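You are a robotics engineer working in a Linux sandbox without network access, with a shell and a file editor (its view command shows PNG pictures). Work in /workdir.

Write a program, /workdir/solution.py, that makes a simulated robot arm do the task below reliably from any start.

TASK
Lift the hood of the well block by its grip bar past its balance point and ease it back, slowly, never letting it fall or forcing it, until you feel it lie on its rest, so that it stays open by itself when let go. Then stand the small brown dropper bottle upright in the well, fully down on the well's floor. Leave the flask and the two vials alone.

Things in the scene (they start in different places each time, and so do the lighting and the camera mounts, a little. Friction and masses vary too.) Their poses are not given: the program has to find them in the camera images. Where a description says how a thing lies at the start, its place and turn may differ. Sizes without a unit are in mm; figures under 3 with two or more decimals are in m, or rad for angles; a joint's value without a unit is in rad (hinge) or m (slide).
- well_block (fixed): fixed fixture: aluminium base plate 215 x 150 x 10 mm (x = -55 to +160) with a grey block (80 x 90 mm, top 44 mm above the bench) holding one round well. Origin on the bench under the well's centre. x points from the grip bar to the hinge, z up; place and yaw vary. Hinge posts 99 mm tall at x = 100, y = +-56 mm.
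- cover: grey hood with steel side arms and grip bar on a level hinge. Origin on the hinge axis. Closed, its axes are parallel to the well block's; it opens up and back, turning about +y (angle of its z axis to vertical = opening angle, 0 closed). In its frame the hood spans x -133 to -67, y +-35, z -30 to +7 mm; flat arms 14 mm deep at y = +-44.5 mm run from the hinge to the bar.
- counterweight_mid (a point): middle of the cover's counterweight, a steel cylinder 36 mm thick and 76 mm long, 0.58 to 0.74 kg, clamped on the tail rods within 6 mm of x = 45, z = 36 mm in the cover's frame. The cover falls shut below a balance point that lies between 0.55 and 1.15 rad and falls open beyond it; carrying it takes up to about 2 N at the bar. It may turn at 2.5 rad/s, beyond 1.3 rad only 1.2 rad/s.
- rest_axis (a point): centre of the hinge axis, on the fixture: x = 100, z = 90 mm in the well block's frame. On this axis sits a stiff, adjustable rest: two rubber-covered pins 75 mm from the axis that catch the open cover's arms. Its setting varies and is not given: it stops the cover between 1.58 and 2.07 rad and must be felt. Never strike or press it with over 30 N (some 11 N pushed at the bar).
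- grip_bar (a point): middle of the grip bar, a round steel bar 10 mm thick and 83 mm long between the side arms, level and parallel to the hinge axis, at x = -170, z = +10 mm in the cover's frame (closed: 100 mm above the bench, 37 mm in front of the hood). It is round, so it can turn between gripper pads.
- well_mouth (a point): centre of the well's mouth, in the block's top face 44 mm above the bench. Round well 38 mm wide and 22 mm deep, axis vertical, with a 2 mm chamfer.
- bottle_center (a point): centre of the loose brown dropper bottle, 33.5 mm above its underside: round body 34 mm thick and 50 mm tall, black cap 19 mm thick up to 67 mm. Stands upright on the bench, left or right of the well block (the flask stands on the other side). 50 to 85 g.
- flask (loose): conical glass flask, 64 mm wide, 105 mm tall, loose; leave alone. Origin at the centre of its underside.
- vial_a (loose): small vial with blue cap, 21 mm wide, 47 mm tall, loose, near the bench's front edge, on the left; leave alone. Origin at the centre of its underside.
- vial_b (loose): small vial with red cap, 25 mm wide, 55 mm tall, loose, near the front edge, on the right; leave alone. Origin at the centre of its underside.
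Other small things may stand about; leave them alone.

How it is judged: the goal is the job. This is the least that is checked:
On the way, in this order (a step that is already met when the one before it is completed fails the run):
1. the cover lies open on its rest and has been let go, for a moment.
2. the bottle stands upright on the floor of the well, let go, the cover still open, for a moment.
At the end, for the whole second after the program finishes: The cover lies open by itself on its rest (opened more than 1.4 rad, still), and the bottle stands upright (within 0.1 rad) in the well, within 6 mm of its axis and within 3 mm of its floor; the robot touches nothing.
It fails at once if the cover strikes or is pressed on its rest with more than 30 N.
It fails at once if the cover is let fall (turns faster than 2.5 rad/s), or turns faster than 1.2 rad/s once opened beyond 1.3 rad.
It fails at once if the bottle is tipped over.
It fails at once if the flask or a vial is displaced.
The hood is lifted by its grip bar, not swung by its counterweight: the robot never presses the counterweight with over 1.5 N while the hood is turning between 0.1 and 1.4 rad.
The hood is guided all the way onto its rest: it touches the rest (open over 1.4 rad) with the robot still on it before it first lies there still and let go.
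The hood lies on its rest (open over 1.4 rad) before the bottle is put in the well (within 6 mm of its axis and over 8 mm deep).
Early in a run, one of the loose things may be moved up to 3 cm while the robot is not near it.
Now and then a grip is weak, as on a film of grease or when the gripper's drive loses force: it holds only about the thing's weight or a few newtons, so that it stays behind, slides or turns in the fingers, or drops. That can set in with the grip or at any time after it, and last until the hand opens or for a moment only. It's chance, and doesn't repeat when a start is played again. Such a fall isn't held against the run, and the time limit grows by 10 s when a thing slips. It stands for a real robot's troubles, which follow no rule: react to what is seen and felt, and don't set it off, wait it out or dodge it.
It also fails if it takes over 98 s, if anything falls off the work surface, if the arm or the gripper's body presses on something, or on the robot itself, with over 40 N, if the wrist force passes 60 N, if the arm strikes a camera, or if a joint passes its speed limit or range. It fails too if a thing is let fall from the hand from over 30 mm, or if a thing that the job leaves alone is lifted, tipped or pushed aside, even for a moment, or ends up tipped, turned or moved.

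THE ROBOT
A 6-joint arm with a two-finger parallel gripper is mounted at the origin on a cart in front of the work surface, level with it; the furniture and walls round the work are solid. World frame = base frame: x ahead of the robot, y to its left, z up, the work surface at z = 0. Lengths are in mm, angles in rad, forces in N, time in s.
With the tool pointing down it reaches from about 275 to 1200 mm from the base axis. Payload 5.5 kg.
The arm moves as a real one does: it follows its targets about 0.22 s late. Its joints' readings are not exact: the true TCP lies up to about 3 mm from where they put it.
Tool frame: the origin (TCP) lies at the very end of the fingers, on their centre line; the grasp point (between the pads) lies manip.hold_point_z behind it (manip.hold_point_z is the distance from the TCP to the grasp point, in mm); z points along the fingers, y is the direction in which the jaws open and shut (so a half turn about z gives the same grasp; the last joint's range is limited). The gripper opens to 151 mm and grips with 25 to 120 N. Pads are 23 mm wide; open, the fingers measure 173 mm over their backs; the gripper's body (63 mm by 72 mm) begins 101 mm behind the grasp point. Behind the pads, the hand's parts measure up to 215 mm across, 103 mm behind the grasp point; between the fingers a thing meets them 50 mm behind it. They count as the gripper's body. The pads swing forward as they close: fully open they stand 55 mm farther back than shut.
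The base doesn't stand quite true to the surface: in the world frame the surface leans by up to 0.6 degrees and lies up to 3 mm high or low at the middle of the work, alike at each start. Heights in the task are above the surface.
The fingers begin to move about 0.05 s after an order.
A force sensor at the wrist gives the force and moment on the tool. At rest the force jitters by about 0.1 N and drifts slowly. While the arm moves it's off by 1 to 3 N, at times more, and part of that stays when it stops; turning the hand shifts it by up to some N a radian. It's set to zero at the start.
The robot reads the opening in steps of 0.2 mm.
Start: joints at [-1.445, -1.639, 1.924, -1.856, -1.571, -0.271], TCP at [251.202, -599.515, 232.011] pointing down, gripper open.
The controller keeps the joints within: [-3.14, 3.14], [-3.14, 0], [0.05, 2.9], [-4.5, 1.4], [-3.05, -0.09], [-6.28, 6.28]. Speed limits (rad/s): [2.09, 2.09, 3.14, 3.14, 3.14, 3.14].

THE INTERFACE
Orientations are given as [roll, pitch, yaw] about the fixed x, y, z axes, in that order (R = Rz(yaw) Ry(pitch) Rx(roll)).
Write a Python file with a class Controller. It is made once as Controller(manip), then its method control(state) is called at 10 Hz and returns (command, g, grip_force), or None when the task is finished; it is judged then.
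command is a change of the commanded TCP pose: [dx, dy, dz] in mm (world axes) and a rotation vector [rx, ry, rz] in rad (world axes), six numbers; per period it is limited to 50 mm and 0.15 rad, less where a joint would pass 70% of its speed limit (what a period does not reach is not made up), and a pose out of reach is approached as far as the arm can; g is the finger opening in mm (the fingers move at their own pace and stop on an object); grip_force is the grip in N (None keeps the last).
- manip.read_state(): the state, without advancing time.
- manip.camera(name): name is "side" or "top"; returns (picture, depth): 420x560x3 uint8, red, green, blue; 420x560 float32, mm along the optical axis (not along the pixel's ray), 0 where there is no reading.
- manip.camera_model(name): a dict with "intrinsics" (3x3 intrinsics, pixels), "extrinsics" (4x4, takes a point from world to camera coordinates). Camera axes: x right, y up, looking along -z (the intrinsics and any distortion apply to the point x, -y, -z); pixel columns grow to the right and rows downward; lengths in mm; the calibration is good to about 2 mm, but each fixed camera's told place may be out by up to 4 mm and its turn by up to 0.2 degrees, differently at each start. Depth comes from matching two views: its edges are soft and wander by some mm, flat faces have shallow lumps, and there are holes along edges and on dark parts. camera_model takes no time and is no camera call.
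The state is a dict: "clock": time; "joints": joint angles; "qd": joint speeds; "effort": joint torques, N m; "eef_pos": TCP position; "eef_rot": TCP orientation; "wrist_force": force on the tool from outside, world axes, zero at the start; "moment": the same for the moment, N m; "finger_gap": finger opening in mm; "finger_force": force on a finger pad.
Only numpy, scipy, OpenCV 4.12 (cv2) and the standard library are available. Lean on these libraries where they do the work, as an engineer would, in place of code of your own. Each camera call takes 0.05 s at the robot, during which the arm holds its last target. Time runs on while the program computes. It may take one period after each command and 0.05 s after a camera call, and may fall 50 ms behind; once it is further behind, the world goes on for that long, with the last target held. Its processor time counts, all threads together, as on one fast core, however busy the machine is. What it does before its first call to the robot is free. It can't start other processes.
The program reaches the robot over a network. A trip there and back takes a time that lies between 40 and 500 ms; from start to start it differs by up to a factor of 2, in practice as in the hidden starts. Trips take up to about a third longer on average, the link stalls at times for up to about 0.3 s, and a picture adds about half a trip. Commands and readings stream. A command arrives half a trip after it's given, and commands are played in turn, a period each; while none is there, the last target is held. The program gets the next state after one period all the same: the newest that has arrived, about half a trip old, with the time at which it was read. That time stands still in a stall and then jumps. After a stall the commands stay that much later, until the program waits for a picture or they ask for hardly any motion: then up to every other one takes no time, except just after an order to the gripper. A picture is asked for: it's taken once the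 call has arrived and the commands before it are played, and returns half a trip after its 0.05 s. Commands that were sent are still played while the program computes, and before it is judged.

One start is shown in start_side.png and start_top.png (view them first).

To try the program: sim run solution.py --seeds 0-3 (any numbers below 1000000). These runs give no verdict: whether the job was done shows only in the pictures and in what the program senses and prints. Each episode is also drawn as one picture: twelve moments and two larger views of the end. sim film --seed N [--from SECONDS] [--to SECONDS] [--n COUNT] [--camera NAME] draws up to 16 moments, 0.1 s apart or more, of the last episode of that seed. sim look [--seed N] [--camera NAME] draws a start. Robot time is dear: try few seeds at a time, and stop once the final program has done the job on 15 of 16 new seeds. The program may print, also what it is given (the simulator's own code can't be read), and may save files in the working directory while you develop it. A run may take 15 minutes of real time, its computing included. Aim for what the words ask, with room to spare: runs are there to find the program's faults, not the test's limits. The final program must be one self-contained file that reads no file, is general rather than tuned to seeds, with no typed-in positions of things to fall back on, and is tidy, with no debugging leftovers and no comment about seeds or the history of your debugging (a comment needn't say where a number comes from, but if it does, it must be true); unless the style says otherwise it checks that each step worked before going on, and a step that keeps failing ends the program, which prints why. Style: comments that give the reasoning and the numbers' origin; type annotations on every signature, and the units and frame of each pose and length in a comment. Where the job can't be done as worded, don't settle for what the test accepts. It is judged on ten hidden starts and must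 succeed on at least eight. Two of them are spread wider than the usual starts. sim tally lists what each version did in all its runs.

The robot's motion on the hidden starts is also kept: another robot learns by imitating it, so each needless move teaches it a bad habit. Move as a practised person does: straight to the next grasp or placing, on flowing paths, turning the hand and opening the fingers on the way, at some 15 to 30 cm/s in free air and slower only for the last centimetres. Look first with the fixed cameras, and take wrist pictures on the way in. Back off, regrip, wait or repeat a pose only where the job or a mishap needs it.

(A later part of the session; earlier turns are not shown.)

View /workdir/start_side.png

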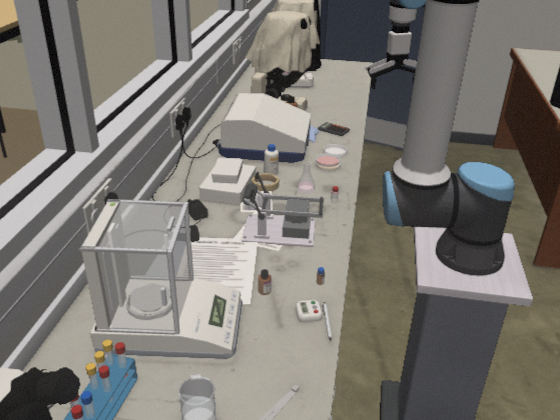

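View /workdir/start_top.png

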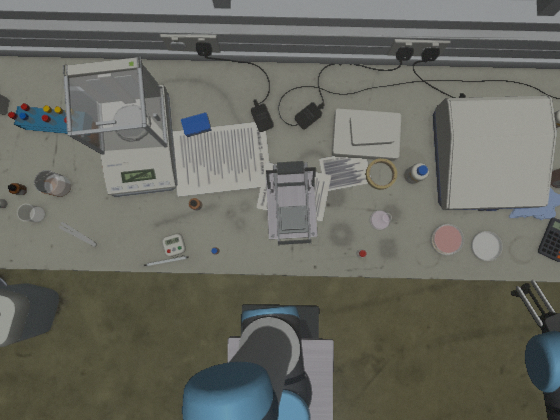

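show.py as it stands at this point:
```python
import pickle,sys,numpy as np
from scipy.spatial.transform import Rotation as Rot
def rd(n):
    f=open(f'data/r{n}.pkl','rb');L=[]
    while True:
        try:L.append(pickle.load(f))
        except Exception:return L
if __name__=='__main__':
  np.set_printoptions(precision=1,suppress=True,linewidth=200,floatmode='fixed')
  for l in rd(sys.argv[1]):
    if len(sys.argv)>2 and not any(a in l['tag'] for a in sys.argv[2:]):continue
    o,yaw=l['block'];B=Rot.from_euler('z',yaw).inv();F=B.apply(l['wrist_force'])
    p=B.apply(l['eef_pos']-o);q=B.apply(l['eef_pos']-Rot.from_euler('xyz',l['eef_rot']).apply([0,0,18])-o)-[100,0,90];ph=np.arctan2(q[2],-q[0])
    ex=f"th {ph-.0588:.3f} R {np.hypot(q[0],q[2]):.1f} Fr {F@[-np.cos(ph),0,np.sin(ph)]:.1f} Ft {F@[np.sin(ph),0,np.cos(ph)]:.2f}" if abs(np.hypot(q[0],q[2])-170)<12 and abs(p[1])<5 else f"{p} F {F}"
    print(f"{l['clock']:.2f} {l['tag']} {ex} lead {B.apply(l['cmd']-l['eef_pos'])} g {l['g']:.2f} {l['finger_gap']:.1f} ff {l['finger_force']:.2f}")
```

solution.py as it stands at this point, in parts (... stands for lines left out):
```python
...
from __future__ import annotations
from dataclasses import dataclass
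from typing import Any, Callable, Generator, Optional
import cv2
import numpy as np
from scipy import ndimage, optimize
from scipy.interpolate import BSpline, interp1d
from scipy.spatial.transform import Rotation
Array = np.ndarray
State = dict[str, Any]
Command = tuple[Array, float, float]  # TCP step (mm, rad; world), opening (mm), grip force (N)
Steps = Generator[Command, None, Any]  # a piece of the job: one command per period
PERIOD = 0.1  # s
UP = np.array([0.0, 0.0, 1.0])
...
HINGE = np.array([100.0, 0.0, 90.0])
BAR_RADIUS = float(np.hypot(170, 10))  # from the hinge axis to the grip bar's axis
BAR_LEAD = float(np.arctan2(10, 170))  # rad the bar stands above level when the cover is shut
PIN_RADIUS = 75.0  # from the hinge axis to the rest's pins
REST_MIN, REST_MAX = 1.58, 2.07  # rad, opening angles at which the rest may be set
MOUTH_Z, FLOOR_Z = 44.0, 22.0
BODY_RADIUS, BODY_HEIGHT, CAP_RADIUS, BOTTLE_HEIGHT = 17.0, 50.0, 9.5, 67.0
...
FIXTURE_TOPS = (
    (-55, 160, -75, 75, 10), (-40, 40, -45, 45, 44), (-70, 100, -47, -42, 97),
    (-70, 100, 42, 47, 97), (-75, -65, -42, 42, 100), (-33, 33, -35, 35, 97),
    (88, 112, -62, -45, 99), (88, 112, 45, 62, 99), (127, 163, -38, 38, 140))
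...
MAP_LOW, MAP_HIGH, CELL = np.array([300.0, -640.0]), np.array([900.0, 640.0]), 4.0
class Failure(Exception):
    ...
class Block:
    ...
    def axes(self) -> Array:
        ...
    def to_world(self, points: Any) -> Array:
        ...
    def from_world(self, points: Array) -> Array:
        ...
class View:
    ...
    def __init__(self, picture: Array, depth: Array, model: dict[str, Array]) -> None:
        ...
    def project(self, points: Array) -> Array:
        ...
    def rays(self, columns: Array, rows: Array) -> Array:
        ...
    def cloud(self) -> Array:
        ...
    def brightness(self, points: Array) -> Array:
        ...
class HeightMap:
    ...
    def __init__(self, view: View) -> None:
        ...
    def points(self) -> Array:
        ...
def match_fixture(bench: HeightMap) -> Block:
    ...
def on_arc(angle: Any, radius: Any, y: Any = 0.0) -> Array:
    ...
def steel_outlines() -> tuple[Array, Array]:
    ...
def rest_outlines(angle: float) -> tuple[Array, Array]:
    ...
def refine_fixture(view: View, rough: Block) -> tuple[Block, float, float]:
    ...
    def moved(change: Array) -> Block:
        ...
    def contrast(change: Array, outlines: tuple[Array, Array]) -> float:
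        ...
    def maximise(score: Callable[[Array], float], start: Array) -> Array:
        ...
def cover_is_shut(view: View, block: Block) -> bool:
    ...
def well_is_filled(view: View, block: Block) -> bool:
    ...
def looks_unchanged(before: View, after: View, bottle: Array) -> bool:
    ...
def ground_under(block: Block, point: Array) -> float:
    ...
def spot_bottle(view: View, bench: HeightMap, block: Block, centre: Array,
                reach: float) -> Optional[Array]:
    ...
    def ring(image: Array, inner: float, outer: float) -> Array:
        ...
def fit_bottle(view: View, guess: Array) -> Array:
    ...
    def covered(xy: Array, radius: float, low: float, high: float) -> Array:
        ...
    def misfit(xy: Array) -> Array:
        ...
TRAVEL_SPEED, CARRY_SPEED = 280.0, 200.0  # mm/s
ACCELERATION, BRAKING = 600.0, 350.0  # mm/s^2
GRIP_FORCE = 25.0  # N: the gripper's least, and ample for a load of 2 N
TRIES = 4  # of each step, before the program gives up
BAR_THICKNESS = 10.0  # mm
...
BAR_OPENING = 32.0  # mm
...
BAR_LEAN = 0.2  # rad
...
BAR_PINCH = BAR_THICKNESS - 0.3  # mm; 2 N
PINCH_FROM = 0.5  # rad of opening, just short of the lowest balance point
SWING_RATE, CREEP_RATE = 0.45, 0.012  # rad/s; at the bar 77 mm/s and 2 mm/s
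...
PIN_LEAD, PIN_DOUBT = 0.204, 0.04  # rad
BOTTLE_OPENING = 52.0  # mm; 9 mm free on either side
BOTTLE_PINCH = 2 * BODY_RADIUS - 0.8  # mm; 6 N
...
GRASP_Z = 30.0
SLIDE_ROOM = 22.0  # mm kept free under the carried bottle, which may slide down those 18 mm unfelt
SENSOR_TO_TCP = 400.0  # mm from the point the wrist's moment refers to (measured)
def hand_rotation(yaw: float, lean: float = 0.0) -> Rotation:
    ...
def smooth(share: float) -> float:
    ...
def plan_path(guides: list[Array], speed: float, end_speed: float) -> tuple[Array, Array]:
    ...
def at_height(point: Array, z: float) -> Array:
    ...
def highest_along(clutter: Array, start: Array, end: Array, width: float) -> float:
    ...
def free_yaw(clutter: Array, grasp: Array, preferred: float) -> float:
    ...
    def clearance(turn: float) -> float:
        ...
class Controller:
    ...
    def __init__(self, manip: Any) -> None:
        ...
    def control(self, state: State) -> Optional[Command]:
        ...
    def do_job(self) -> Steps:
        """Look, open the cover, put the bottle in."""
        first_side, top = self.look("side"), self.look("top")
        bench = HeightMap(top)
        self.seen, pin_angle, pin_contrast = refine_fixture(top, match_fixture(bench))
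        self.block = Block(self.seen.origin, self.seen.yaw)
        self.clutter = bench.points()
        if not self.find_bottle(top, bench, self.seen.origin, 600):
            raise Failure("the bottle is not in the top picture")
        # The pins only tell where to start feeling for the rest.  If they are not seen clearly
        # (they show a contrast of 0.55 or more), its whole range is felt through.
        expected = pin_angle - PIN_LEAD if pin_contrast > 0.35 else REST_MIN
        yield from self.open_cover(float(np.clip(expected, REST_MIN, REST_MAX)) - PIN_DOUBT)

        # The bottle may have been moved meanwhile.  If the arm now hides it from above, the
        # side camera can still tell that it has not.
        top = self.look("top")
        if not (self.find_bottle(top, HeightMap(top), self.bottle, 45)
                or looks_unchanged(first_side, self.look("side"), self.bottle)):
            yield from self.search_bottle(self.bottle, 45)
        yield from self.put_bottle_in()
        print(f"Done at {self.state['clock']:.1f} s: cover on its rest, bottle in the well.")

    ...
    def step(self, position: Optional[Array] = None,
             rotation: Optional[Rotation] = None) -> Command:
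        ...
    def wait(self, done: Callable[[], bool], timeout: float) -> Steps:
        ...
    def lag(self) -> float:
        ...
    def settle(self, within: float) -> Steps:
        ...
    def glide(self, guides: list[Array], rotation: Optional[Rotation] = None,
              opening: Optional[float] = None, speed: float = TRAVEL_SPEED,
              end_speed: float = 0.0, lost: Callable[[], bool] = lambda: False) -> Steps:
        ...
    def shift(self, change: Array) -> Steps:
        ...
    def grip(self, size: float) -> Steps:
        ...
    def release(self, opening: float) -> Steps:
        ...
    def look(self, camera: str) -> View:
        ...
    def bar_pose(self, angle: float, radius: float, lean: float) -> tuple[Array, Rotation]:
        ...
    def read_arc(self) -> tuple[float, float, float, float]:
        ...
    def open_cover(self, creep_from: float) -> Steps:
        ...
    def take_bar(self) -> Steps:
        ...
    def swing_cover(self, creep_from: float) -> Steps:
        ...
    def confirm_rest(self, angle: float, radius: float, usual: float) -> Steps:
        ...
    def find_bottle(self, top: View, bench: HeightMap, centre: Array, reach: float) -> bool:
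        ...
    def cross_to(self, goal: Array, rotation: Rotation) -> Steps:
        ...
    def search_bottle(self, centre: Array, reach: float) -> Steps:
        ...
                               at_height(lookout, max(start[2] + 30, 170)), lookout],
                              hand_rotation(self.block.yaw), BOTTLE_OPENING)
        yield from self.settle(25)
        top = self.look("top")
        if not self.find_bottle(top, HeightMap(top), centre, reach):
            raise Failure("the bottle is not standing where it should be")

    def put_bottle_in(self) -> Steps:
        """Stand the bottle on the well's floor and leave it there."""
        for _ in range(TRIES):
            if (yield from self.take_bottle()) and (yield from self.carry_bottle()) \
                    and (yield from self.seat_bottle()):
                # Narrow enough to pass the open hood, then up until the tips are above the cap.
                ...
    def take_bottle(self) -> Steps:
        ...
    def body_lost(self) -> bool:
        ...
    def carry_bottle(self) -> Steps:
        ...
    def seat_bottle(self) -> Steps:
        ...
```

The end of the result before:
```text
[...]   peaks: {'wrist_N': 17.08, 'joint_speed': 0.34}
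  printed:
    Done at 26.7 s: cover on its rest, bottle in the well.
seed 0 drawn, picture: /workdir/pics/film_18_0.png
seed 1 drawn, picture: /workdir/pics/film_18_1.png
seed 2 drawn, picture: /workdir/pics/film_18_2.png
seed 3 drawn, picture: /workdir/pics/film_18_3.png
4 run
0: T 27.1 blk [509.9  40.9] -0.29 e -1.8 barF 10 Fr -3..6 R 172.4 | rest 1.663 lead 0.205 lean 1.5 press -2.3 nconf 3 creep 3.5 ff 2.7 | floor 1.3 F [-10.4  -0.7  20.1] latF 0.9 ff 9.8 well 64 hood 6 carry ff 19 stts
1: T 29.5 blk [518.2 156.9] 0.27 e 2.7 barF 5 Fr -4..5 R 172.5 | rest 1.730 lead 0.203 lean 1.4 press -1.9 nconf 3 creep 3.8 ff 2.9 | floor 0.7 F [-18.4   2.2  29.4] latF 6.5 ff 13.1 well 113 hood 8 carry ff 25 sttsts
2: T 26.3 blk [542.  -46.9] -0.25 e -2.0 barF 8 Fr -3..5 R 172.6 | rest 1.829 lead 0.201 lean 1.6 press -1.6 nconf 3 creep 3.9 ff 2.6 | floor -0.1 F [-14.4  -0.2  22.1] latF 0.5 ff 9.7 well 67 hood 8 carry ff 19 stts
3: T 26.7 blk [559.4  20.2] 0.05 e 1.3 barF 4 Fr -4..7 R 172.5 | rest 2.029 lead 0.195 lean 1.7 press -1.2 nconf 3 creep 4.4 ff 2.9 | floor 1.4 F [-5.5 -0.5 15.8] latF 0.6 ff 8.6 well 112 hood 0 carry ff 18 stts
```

View /workdir/pics/film_18_1.png

```bash
cd /workdir; python3 show.py 1 | tr -s ' ' | sed 's/put_bottle_in//' | awk '$1>15.2' | grep -v cross_to | cut -c1-150
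```

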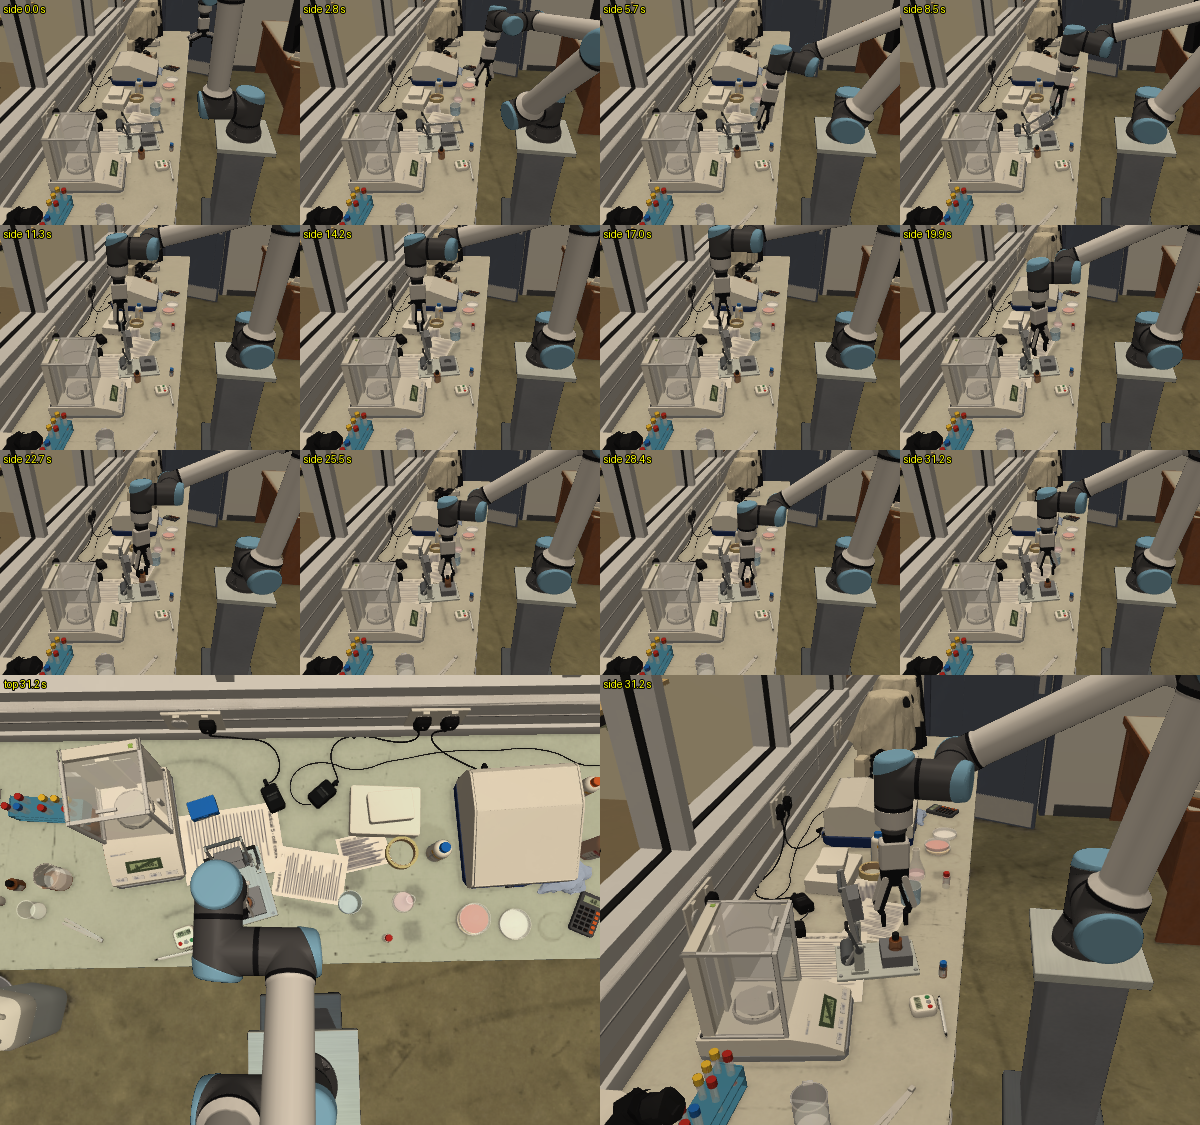

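```text
15.23 confirm_rest/wait th 1.731 R 172.5 Fr 0.6 Ft -1.18 lead [-0.2 0.0 0.0] g 9.70 9.8 ff 2.93
15.34 confirm_rest/wait th 1.732 R 172.5 Fr 0.8 Ft -1.91 lead [-0.3 0.0 0.1] g 9.70 9.8 ff 3.01
15.44 release/wait th 1.732 R 172.5 Fr 0.8 Ft -1.58 lead [-0.3 0.0 0.1] g 26.00 9.8 ff 2.97
15.53 release/wait th 1.731 R 172.5 Fr 0.2 Ft -0.86 lead [-0.2 0.1 0.0] g 26.00 9.8 ff 2.90
15.65 release/wait th 1.731 R 172.5 Fr -0.1 Ft -0.10 lead [-0.1 0.0 0.0] g 26.00 13.4 ff 0.00
15.75 search_bottle/glide th 1.731 R 172.5 Fr -0.2 Ft -0.15 lead [-0.1 0.0 2.8] g 26.00 25.7 ff 0.00
16.34 search_bottle/glide th 1.730 R 172.5 Fr -0.1 Ft -0.11 lead [-1.0 0.5 11.2] g 26.00 25.9 ff 0.00
16.45 search_bottle/glide th 1.730 R 172.5 Fr -0.3 Ft 0.00 lead [-5.4 2.6 23.7] g 26.00 25.9 ff 0.00
16.55 search_bottle/glide th 1.728 R 173.5 Fr -0.8 Ft 0.04 lead [-14.3 6.8 33.5] g 26.09 25.9 ff 0.00
16.65 search_bottle/glide th 1.721 R 177.0 Fr -0.7 Ft 0.39 lead [-28.0 13.3 37.8] g 26.95 25.9 ff 0.00
16.74 search_bottle/glide [135.2 1.0 251.8] F [ 0.8 0.4 -0.3] lead [-46.8 22.3 35.7] g 29.19 26.1 ff 0.00
16.84 search_bottle/glide [130.9 3.1 261.4] F [ 1.4 -0.4 -0.7] lead [-66.9 31.8 26.8] g 32.97 26.9 ff 0.00
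16.95 search_bottle/glide [121.7 7.5 271.7] F [ 1.0 -0.6 1.2] lead [-82.0 39.0 14.1] g 37.51 29.0 ff 0.00
17.05 search_bottle/glide [108.0 14.1 279.5] F [ 1.2 -0.4 0.3] lead [-92.5 43.8 1.7] g 42.23 32.6 ff 0.00
17.15 search_bottle/glide [ 89.6 23.0 284.4] F [1.6 0.3 0.3] lead [-97.2 46.0 -11.7] g 46.56 36.9 ff 0.00
17.26 search_bottle/glide [ 66.0 34.3 286.2] F [-0.3 -0.8 -0.1] lead [-93.9 44.3 -25.9] g 49.79 41.9 ff 0.00
17.36 search_bottle/glide [ 42.9 45.4 284.8] F [-0.1 -1.0 -0.6] lead [-86.2 40.5 -40.0] g 51.58 46.3 ff 0.00
17.46 search_bottle/glide [ 19.6 56.5 280.1] F [ 0.1 -0.1 1.2] lead [-73.6 34.4 -53.0] g 52.00 49.5 ff 0.00
17.55 search_bottle/glide [ -0.7 66.2 272.7] F [ 0.2 0.8 -0.3] lead [-59.4 27.7 -62.3] g 52.00 51.5 ff 0.00
17.63 search_bottle/glide [-17.2 74.0 263.4] F [-1.2 0.2 0.6] lead [-45.9 21.3 -67.3] g 52.00 51.8 ff 0.00
17.75 search_bottle/glide [-36.0 82.9 246.7] F [-1.1 0.9 0.9] lead [-28.5 13.1 -62.0] g 52.00 52.0 ff 0.00
17.84 search_bottle/glide [-46.8 87.9 232.1] F [-0.3 0.7 0.1] lead [-18.2 8.3 -55.5] g 52.00 52.0 ff 0.00
17.96 search_bottle/glide [-55.8 92.1 213.8] F [-0.2 0.5 -0.6] lead [ -9.3 4.2 -42.1] g 52.00 52.0 ff 0.00
18.05 search_bottle/glide [-60.0 94.0 201.0] F [ 0.1 0.5 -0.4] lead [ -5.1 2.3 -31.0] g 52.00 52.0 ff 0.00
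20.56 settle/wait [ 67.0 105.4 51.2] F [ 0.2 0.1 -0.6] lead [ -0.2 0.0 -21.2] g 52.00 52.0 ff 0.00
20.67 settle/wait [ 66.8 105.4 41.4] F [-0.0 0.3 -0.4] lead [ -0.0 0.0 -11.4] g 52.00 52.0 ff 0.00
20.77 settle/wait [ 66.7 105.4 35.6] F [ 0.2 0.1 -0.5] lead [ 0.1 0.0 -5.6] g 52.00 52.0 ff 0.00
20.86 grip/wait [ 66.7 105.4 32.6] F [ 0.2 0.0 -0.4] lead [ 0.1 0.0 -2.6] g 0.00 52.0 ff 0.00
20.96 grip/wait [ 66.7 105.4 31.1] F [ 0.3 0.3 -0.3] lead [ 0.1 -0.0 -1.1] g 0.00 52.0 ff 0.00
21.06 grip/wait [ 66.8 105.4 30.5] F [ 0.3 0.2 -0.0] lead [ 0.0 -0.0 -0.5] g 0.00 49.3 ff 0.00
21.18 carry_bottle/glide [ 66.8 105.4 30.2] F [-2.1 -2.5 7.1] lead [-0.0 0.1 2.8] g 0.00 32.4 ff 24.90
21.27 carry_bottle/glide [ 67.0 105.3 30.3] F [-1.8 -1.5 5.9] lead [-0.2 0.2 11.6] g 0.00 32.3 ff 24.55
21.37 carry_bottle/glide [ 67.0 105.3 30.3] F [-1.5 -1.3 4.9] lead [-0.3 0.1 26.6] g 0.00 32.3 ff 24.54
21.47 carry_bottle/glide [ 66.7 105.4 31.0] F [ 0.3 0.2 -1.4] lead [-0.4 -0.1 45.5] g 0.00 32.3 ff 25.09
21.55 carry_bottle/glide [ 66.5 105.4 33.7] F [ 0.2 0.6 -1.5] lead [-0.8 -0.2 62.7] g 0.00 32.3 ff 25.09
21.68 carry_bottle/glide [ 66.5 105.4 43.6] F [ 0.5 0.4 -1.7] lead [-1.7 -0.3 72.8] g 0.00 32.3 ff 25.10
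21.77 carry_bottle/glide [ 66.5 105.4 55.7] F [ 0.2 -0.1 -1.4] lead [-3.1 -0.6 80.4] g 0.00 32.3 ff 25.10
21.87 carry_bottle/glide [ 66.5 105.3 72.3] F [-0.1 -0.5 -0.6] lead [-5.1 -0.9 80.9] g 0.00 32.3 ff 25.10
21.97 carry_bottle/glide [ 66.2 105.2 90.8] F [-0.0 0.0 -1.3] lead [-7.2 -1.2 75.8] g 0.00 32.3 ff 25.10
22.07 carry_bottle/glide [ 65.4 105.0 110.1] F [ 1.5 -0.4 -0.9] lead [-9.7 -1.6 66.2] g 0.00 32.3 ff 25.10
22.17 carry_bottle/glide [ 64.2 104.8 128.9] F [ 1.0 0.7 -0.6] lead [-12.8 -2.2 52.4] g 0.00 32.3 ff 25.10
22.27 carry_bottle/glide [ 62.3 104.4 145.8] F [ 1.7 0.1 -0.3] lead [-19.0 -3.4 35.7] g 0.00 32.3 ff 25.10
22.38 carry_bottle/glide [ 59.6 103.9 160.9] F [ 0.1 -0.4 -0.0] lead [-29.5 -5.4 20.7] g 0.00 32.3 ff 25.09
22.47 carry_bottle/glide [ 56.5 103.4 170.2] F [ 0.8 -0.2 0.5] lead [-38.1 -7.0 11.3] g 0.00 32.3 ff 25.09
22.57 carry_bottle/glide [ 51.4 102.4 176.4] F [ 1.5 0.5 -0.2] lead [-41.1 -9.7 5.1] g 0.00 32.3 ff 25.09
22.67 carry_bottle/glide [ 43.2 100.9 179.4] F [ 0.5 -0.6 -0.1] lead [-39.0 -18.6 2.1] g 0.00 32.3 ff 25.09
22.77 carry_bottle/glide [ 32.0 98.8 180.7] F [0.6 0.1 0.0] lead [-31.2 -34.1 0.8] g 0.00 32.3 ff 25.09
22.87 carry_bottle/glide [ 22.8 96.3 181.2] F [ 0.2 0.5 -0.7] lead [-22.8 -50.4 0.3] g 0.00 32.3 ff 25.09
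22.97 carry_bottle/glide [ 14.4 91.1 181.5] F [ 0.3 1.3 -0.3] lead [-14.4 -60.2 -2.9] g 0.00 32.3 ff 25.09
23.07 carry_bottle/glide [ 8.0 81.1 181.5] F [-0.2 1.0 -1.1] lead [ -8.0 -62.2 -11.2] g 0.00 32.3 ff 25.09
23.16 carry_bottle/glide [ 4.3 68.2 181.5] F [-0.2 -0.1 -1.0] lead [ -4.3 -58.8 -25.8] g 0.00 32.3 ff 25.09
23.26 carry_bottle/glide [ 2.2 52.7 180.7] F [-0.3 0.4 -0.3] lead [ -2.2 -49.0 -43.1] g 0.00 32.3 ff 25.09
23.37 carry_bottle/glide [ 1.2 36.9 177.0] F [-0.6 -0.5 0.3] lead [ -1.2 -35.6 -54.9] g 0.00 32.3 ff 25.09
23.47 carry_bottle/glide [ 0.8 24.5 169.1] F [ 0.1 -0.9 0.1] lead [ -0.8 -24.1 -59.2] g 0.00 32.3 ff 25.09
23.57 carry_bottle/glide [ 0.8 14.7 156.8] F [-0.7 -0.4 -0.3] lead [ -0.8 -14.6 -55.5] g 0.00 32.3 ff 25.09
23.67 carry_bottle/glide [ 0.6 8.0 142.1] F [-0.8 -0.6 -0.3] lead [ -0.6 -8.0 -46.1] g 0.00 32.3 ff 25.09
23.77 /seat_bottle [ 0.4 4.0 127.8] F [ 0.4 -0.5 -1.0] lead [ -0.4 -4.0 -35.3] g 33.20 32.3 ff 25.09
23.87 /seat_bottle [ 0.2 1.9 115.6] F [-0.1 0.1 -1.5] lead [ -0.2 -1.9 -26.6] g 33.20 32.3 ff 25.10
23.96 /seat_bottle [ 0.0 0.9 106.9] F [ 0.4 0.3 -1.3] lead [ -0.0 -0.9 -21.4] g 33.20 33.0 ff 13.14
24.07 /seat_bottle [-0.1 0.4 99.1] F [-0.1 0.1 -1.1] lead [ 0.1 -0.4 -17.1] g 33.20 33.2 ff 11.14
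24.16 /seat_bottle [-0.1 0.2 95.0] F [-0.2 0.1 -0.6] lead [ 0.1 -0.2 -14.4] g 33.20 33.2 ff 11.14
24.27 /seat_bottle [-0.1 0.1 90.2] F [ 0.3 -0.2 -0.3] lead [ 0.1 -0.1 -11.0] g 33.20 33.2 ff 11.14
24.37 /seat_bottle [-0.1 0.0 86.7] F [ 0.1 -0.0 -1.1] lead [ 0.1 -0.0 -8.9] g 33.20 33.2 ff 11.14
24.47 /seat_bottle [-0.1 0.0 83.7] F [ 0.1 -0.1 -0.8] lead [ 0.1 -0.0 -7.3] g 33.20 33.2 ff 11.14
24.57 /seat_bottle [-0.1 0.0 81.4] F [-0.0 -0.1 -0.9] lead [ 0.1 -0.0 -6.4] g 33.20 33.2 ff 11.14
24.66 /seat_bottle [-0.1 0.0 80.0] F [ 0.1 0.2 -1.0] lead [ 0.1 -0.0 -6.4] g 33.20 33.2 ff 11.14
24.77 /seat_bottle [-0.1 0.0 78.3] F [ 0.4 -0.1 -0.9] lead [ 0.1 -0.0 -6.1] g 33.20 33.2 ff 11.14
24.88 /seat_bottle [-0.1 0.0 76.7] F [-0.0 -0.1 -0.6] lead [ 0.1 -0.0 -5.9] g 33.20 33.2 ff 11.14
24.97 /seat_bottle [-0.1 0.0 75.4] F [ 0.2 -0.1 -1.0] lead [ 0.1 -0.0 -6.0] g 33.20 33.2 ff 11.14
25.07 /seat_bottle [-0.1 0.0 74.0] F [ 0.0 -0.2 -0.3] lead [ 0.1 -0.0 -6.0] g 33.20 33.2 ff 11.20
25.17 /seat_bottle [ 0.3 -0.3 73.0] F [-2.3 -3.0 10.6] lead [-0.3 0.3 3.0] g 33.20 33.2 ff 12.96
25.27 seat_bottle/wait [ 0.8 -0.7 72.1] F [-1.9 -4.7 15.8] lead [-0.8 0.7 3.9] g 33.20 33.2 ff 14.72
25.37 seat_bottle/wait [ 1.4 -1.0 71.4] F [-1.6 -6.3 18.8] lead [-1.4 1.0 4.6] g 33.20 33.4 ff 16.59
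25.47 seat_bottle/wait [ 0.9 -0.6 72.2] F [ 1.3 -1.0 3.1] lead [-0.9 0.6 3.8] g 33.20 33.2 ff 13.70
25.57 seat_bottle/wait [ 0.1 -0.0 73.6] F [-0.0 0.1 -0.8] lead [-0.1 0.0 2.3] g 33.20 33.2 ff 13.14
25.67 /seat_bottle [-0.0 0.0 74.8] F [ 0.2 -0.0 -0.7] lead [ 2.5 -0.4 1.1] g 33.20 33.2 ff 13.14
25.77 seat_bottle/wait [-0.0 0.0 75.5] F [ 0.2 0.1 -0.7] lead [ 2.5 -0.4 0.5] g 33.20 33.2 ff 13.14
25.87 seat_bottle/wait [-0.0 0.0 75.7] F [-0.0 0.3 -0.9] lead [ 2.5 -0.4 0.3] g 33.20 33.2 ff 13.14
25.97 seat_bottle/wait [ 0.7 -0.0 75.8] F [ 0.2 0.1 -0.7] lead [ 1.8 -0.4 0.1] g 33.20 33.2 ff 13.14
26.07 /seat_bottle [ 1.6 -0.2 75.9] F [ 0.4 -0.2 -0.8] lead [ 0.9 -0.2 -1.3] g 33.20 33.2 ff 13.14
26.18 /seat_bottle [ 2.0 -0.3 75.9] F [ 0.0 0.0 -1.0] lead [ 0.4 -0.1 -2.7] g 33.20 33.2 ff 13.14
26.27 /seat_bottle [ 2.2 -0.3 75.9] F [ 0.1 -0.1 -0.8] lead [ 0.2 -0.1 -4.1] g 33.20 33.2 ff 13.14
26.37 /seat_bottle [ 2.4 -0.4 75.5] F [ 0.0 0.1 -0.9] lead [ 0.1 -0.0 -5.1] g 33.20 33.2 ff 13.14
26.47 /seat_bottle [ 2.4 -0.3 74.6] F [-0.0 0.2 -1.0] lead [ 0.1 -0.0 -5.6] g 33.20 33.2 ff 13.14
26.56 /seat_bottle [ 2.4 -0.4 73.5] F [-0.2 -0.1 -1.0] lead [ 0.1 -0.0 -5.9] g 33.20 33.2 ff 13.14
26.67 /seat_bottle [ 2.4 -0.4 72.1] F [-0.0 0.0 -0.7] lead [ 0.1 -0.0 -5.9] g 33.20 33.2 ff 13.14
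26.77 /seat_bottle [ 2.4 -0.3 70.7] F [-0.1 -0.2 -0.4] lead [ 0.1 -0.0 -5.9] g 33.20 33.2 ff 13.14
26.80 /seat_bottle [ 2.4 -0.4 70.3] F [-0.3 -0.1 -0.5] lead [ 0.1 -0.0 -6.9] g 33.20 33.2 ff 13.14
26.97 /seat_bottle [ 2.4 -0.4 68.0] F [-0.0 0.1 -0.8] lead [ 0.1 -0.0 -6.0] g 33.20 33.2 ff 13.14
27.07 /seat_bottle [ 2.4 -0.3 67.0] F [ 0.0 0.1 -0.6] lead [ 0.1 -0.0 -6.4] g 33.20 33.2 ff 13.14
27.15 /seat_bottle [ 2.4 -0.4 66.3] F [ 0.0 -0.2 -0.6] lead [ 0.1 -0.0 -7.1] g 33.20 33.2 ff 13.14
27.27 /seat_bottle [ 2.4 -0.4 65.0] F [-0.0 0.0 -0.7] lead [ 0.1 -0.0 -7.3] g 33.20 33.2 ff 13.14
27.37 /seat_bottle [ 2.4 -0.3 63.8] F [-0.1 0.0 -0.6] lead [ 0.1 -0.0 -7.4] g 33.20 33.2 ff 13.14
27.47 /seat_bottle [ 2.4 -0.4 62.4] F [-0.1 0.0 -0.9] lead [ 0.1 -0.0 -7.5] g 33.20 33.2 ff 13.14
27.57 /seat_bottle [ 2.4 -0.4 61.1] F [-0.1 0.1 -0.7] lead [ 0.1 -0.0 -7.5] g 33.20 33.2 ff 13.14
27.67 /seat_bottle [ 2.4 -0.4 59.7] F [ 0.1 -0.1 -0.5] lead [ 0.1 -0.0 -7.5] g 33.20 33.2 ff 13.14
27.77 /seat_bottle [ 2.4 -0.4 58.1] F [-0.1 0.1 -0.5] lead [ 0.1 -0.0 -7.4] g 33.20 33.2 ff 13.14
27.88 /seat_bottle [ 2.4 -0.4 56.8] F [-0.1 0.1 -0.9] lead [ 0.1 -0.0 -7.4] g 33.20 33.2 ff 13.14
27.98 /seat_bottle [ 2.4 -0.4 55.4] F [-0.0 0.1 -0.7] lead [ 0.1 -0.0 -7.4] g 33.20 33.2 ff 13.14
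28.06 /seat_bottle [ 2.4 -0.4 54.2] F [ 0.0 0.1 -0.7] lead [ 0.1 -0.0 -7.6] g 33.20 33.2 ff 13.14
28.17 /seat_bottle [ 2.4 -0.4 52.7] F [-3.3 1.0 9.2] lead [ 0.0 -0.0 0.0] g 33.20 33.2 ff 13.99
28.27 release/wait [ 2.4 -0.5 51.7] F [-17.9 1.8 27.0] lead [0.0 0.2 1.0] g 46.00 33.4 ff 15.73
28.35 release/wait [ 2.3 -0.5 50.7] F [-18.4 2.2 29.4] lead [0.2 0.2 2.0] g 46.00 33.4 ff 16.48
28.47 release/wait [ 2.0 -0.5 49.0] F [-19.5 1.8 28.7] lead [0.4 0.1 3.7] g 46.00 33.4 ff 16.94
28.56 release/wait [ 2.1 -0.4 49.2] F [-0.2 -0.1 -0.5] lead [0.3 0.0 3.5] g 46.00 34.8 ff 0.00
28.68 shift/glide [ 2.5 -0.4 51.0] F [-0.0 -0.1 0.1] lead [-0.0 0.0 4.3] g 46.00 45.9 ff 0.00
28.77 shift/glide [ 2.5 -0.4 51.9] F [ 0.1 -0.1 0.2] lead [-0.0 0.0 11.0] g 46.00 46.1 ff 0.00
28.87 shift/glide [ 2.5 -0.4 52.4] F [ 0.1 -0.0 0.0] lead [-0.1 0.0 23.2] g 46.00 46.1 ff 0.00
28.97 shift/glide [ 2.5 -0.4 52.6] F [ 0.1 -0.0 -0.3] lead [-0.0 -0.0 36.4] g 46.00 46.1 ff 0.00
29.07 shift/glide [ 2.4 -0.4 53.5] F [ 0.2 -0.0 -0.5] lead [ 0.1 -0.0 45.9] g 46.00 46.1 ff 0.00
29.17 shift/glide [ 2.3 -0.3 56.3] F [ 0.0 0.3 -0.7] lead [ 0.1 -0.0 50.5] g 46.00 46.1 ff 0.00
29.27 shift/glide [ 2.3 -0.4 63.6] F [-0.3 0.1 -0.7] lead [ 0.1 -0.0 47.7] g 46.00 46.1 ff 0.00
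29.37 shift/glide [ 2.5 -0.4 72.8] F [ 0.2 0.5 -0.4] lead [-0.0 0.0 40.0] g 46.00 46.1 ff 0.00
29.47 [ 2.7 -0.4 83.8] F [0.1 0.4 0.1] lead [-0.2 0.1 28.9] g 46.00 46.1 ff 0.00
```

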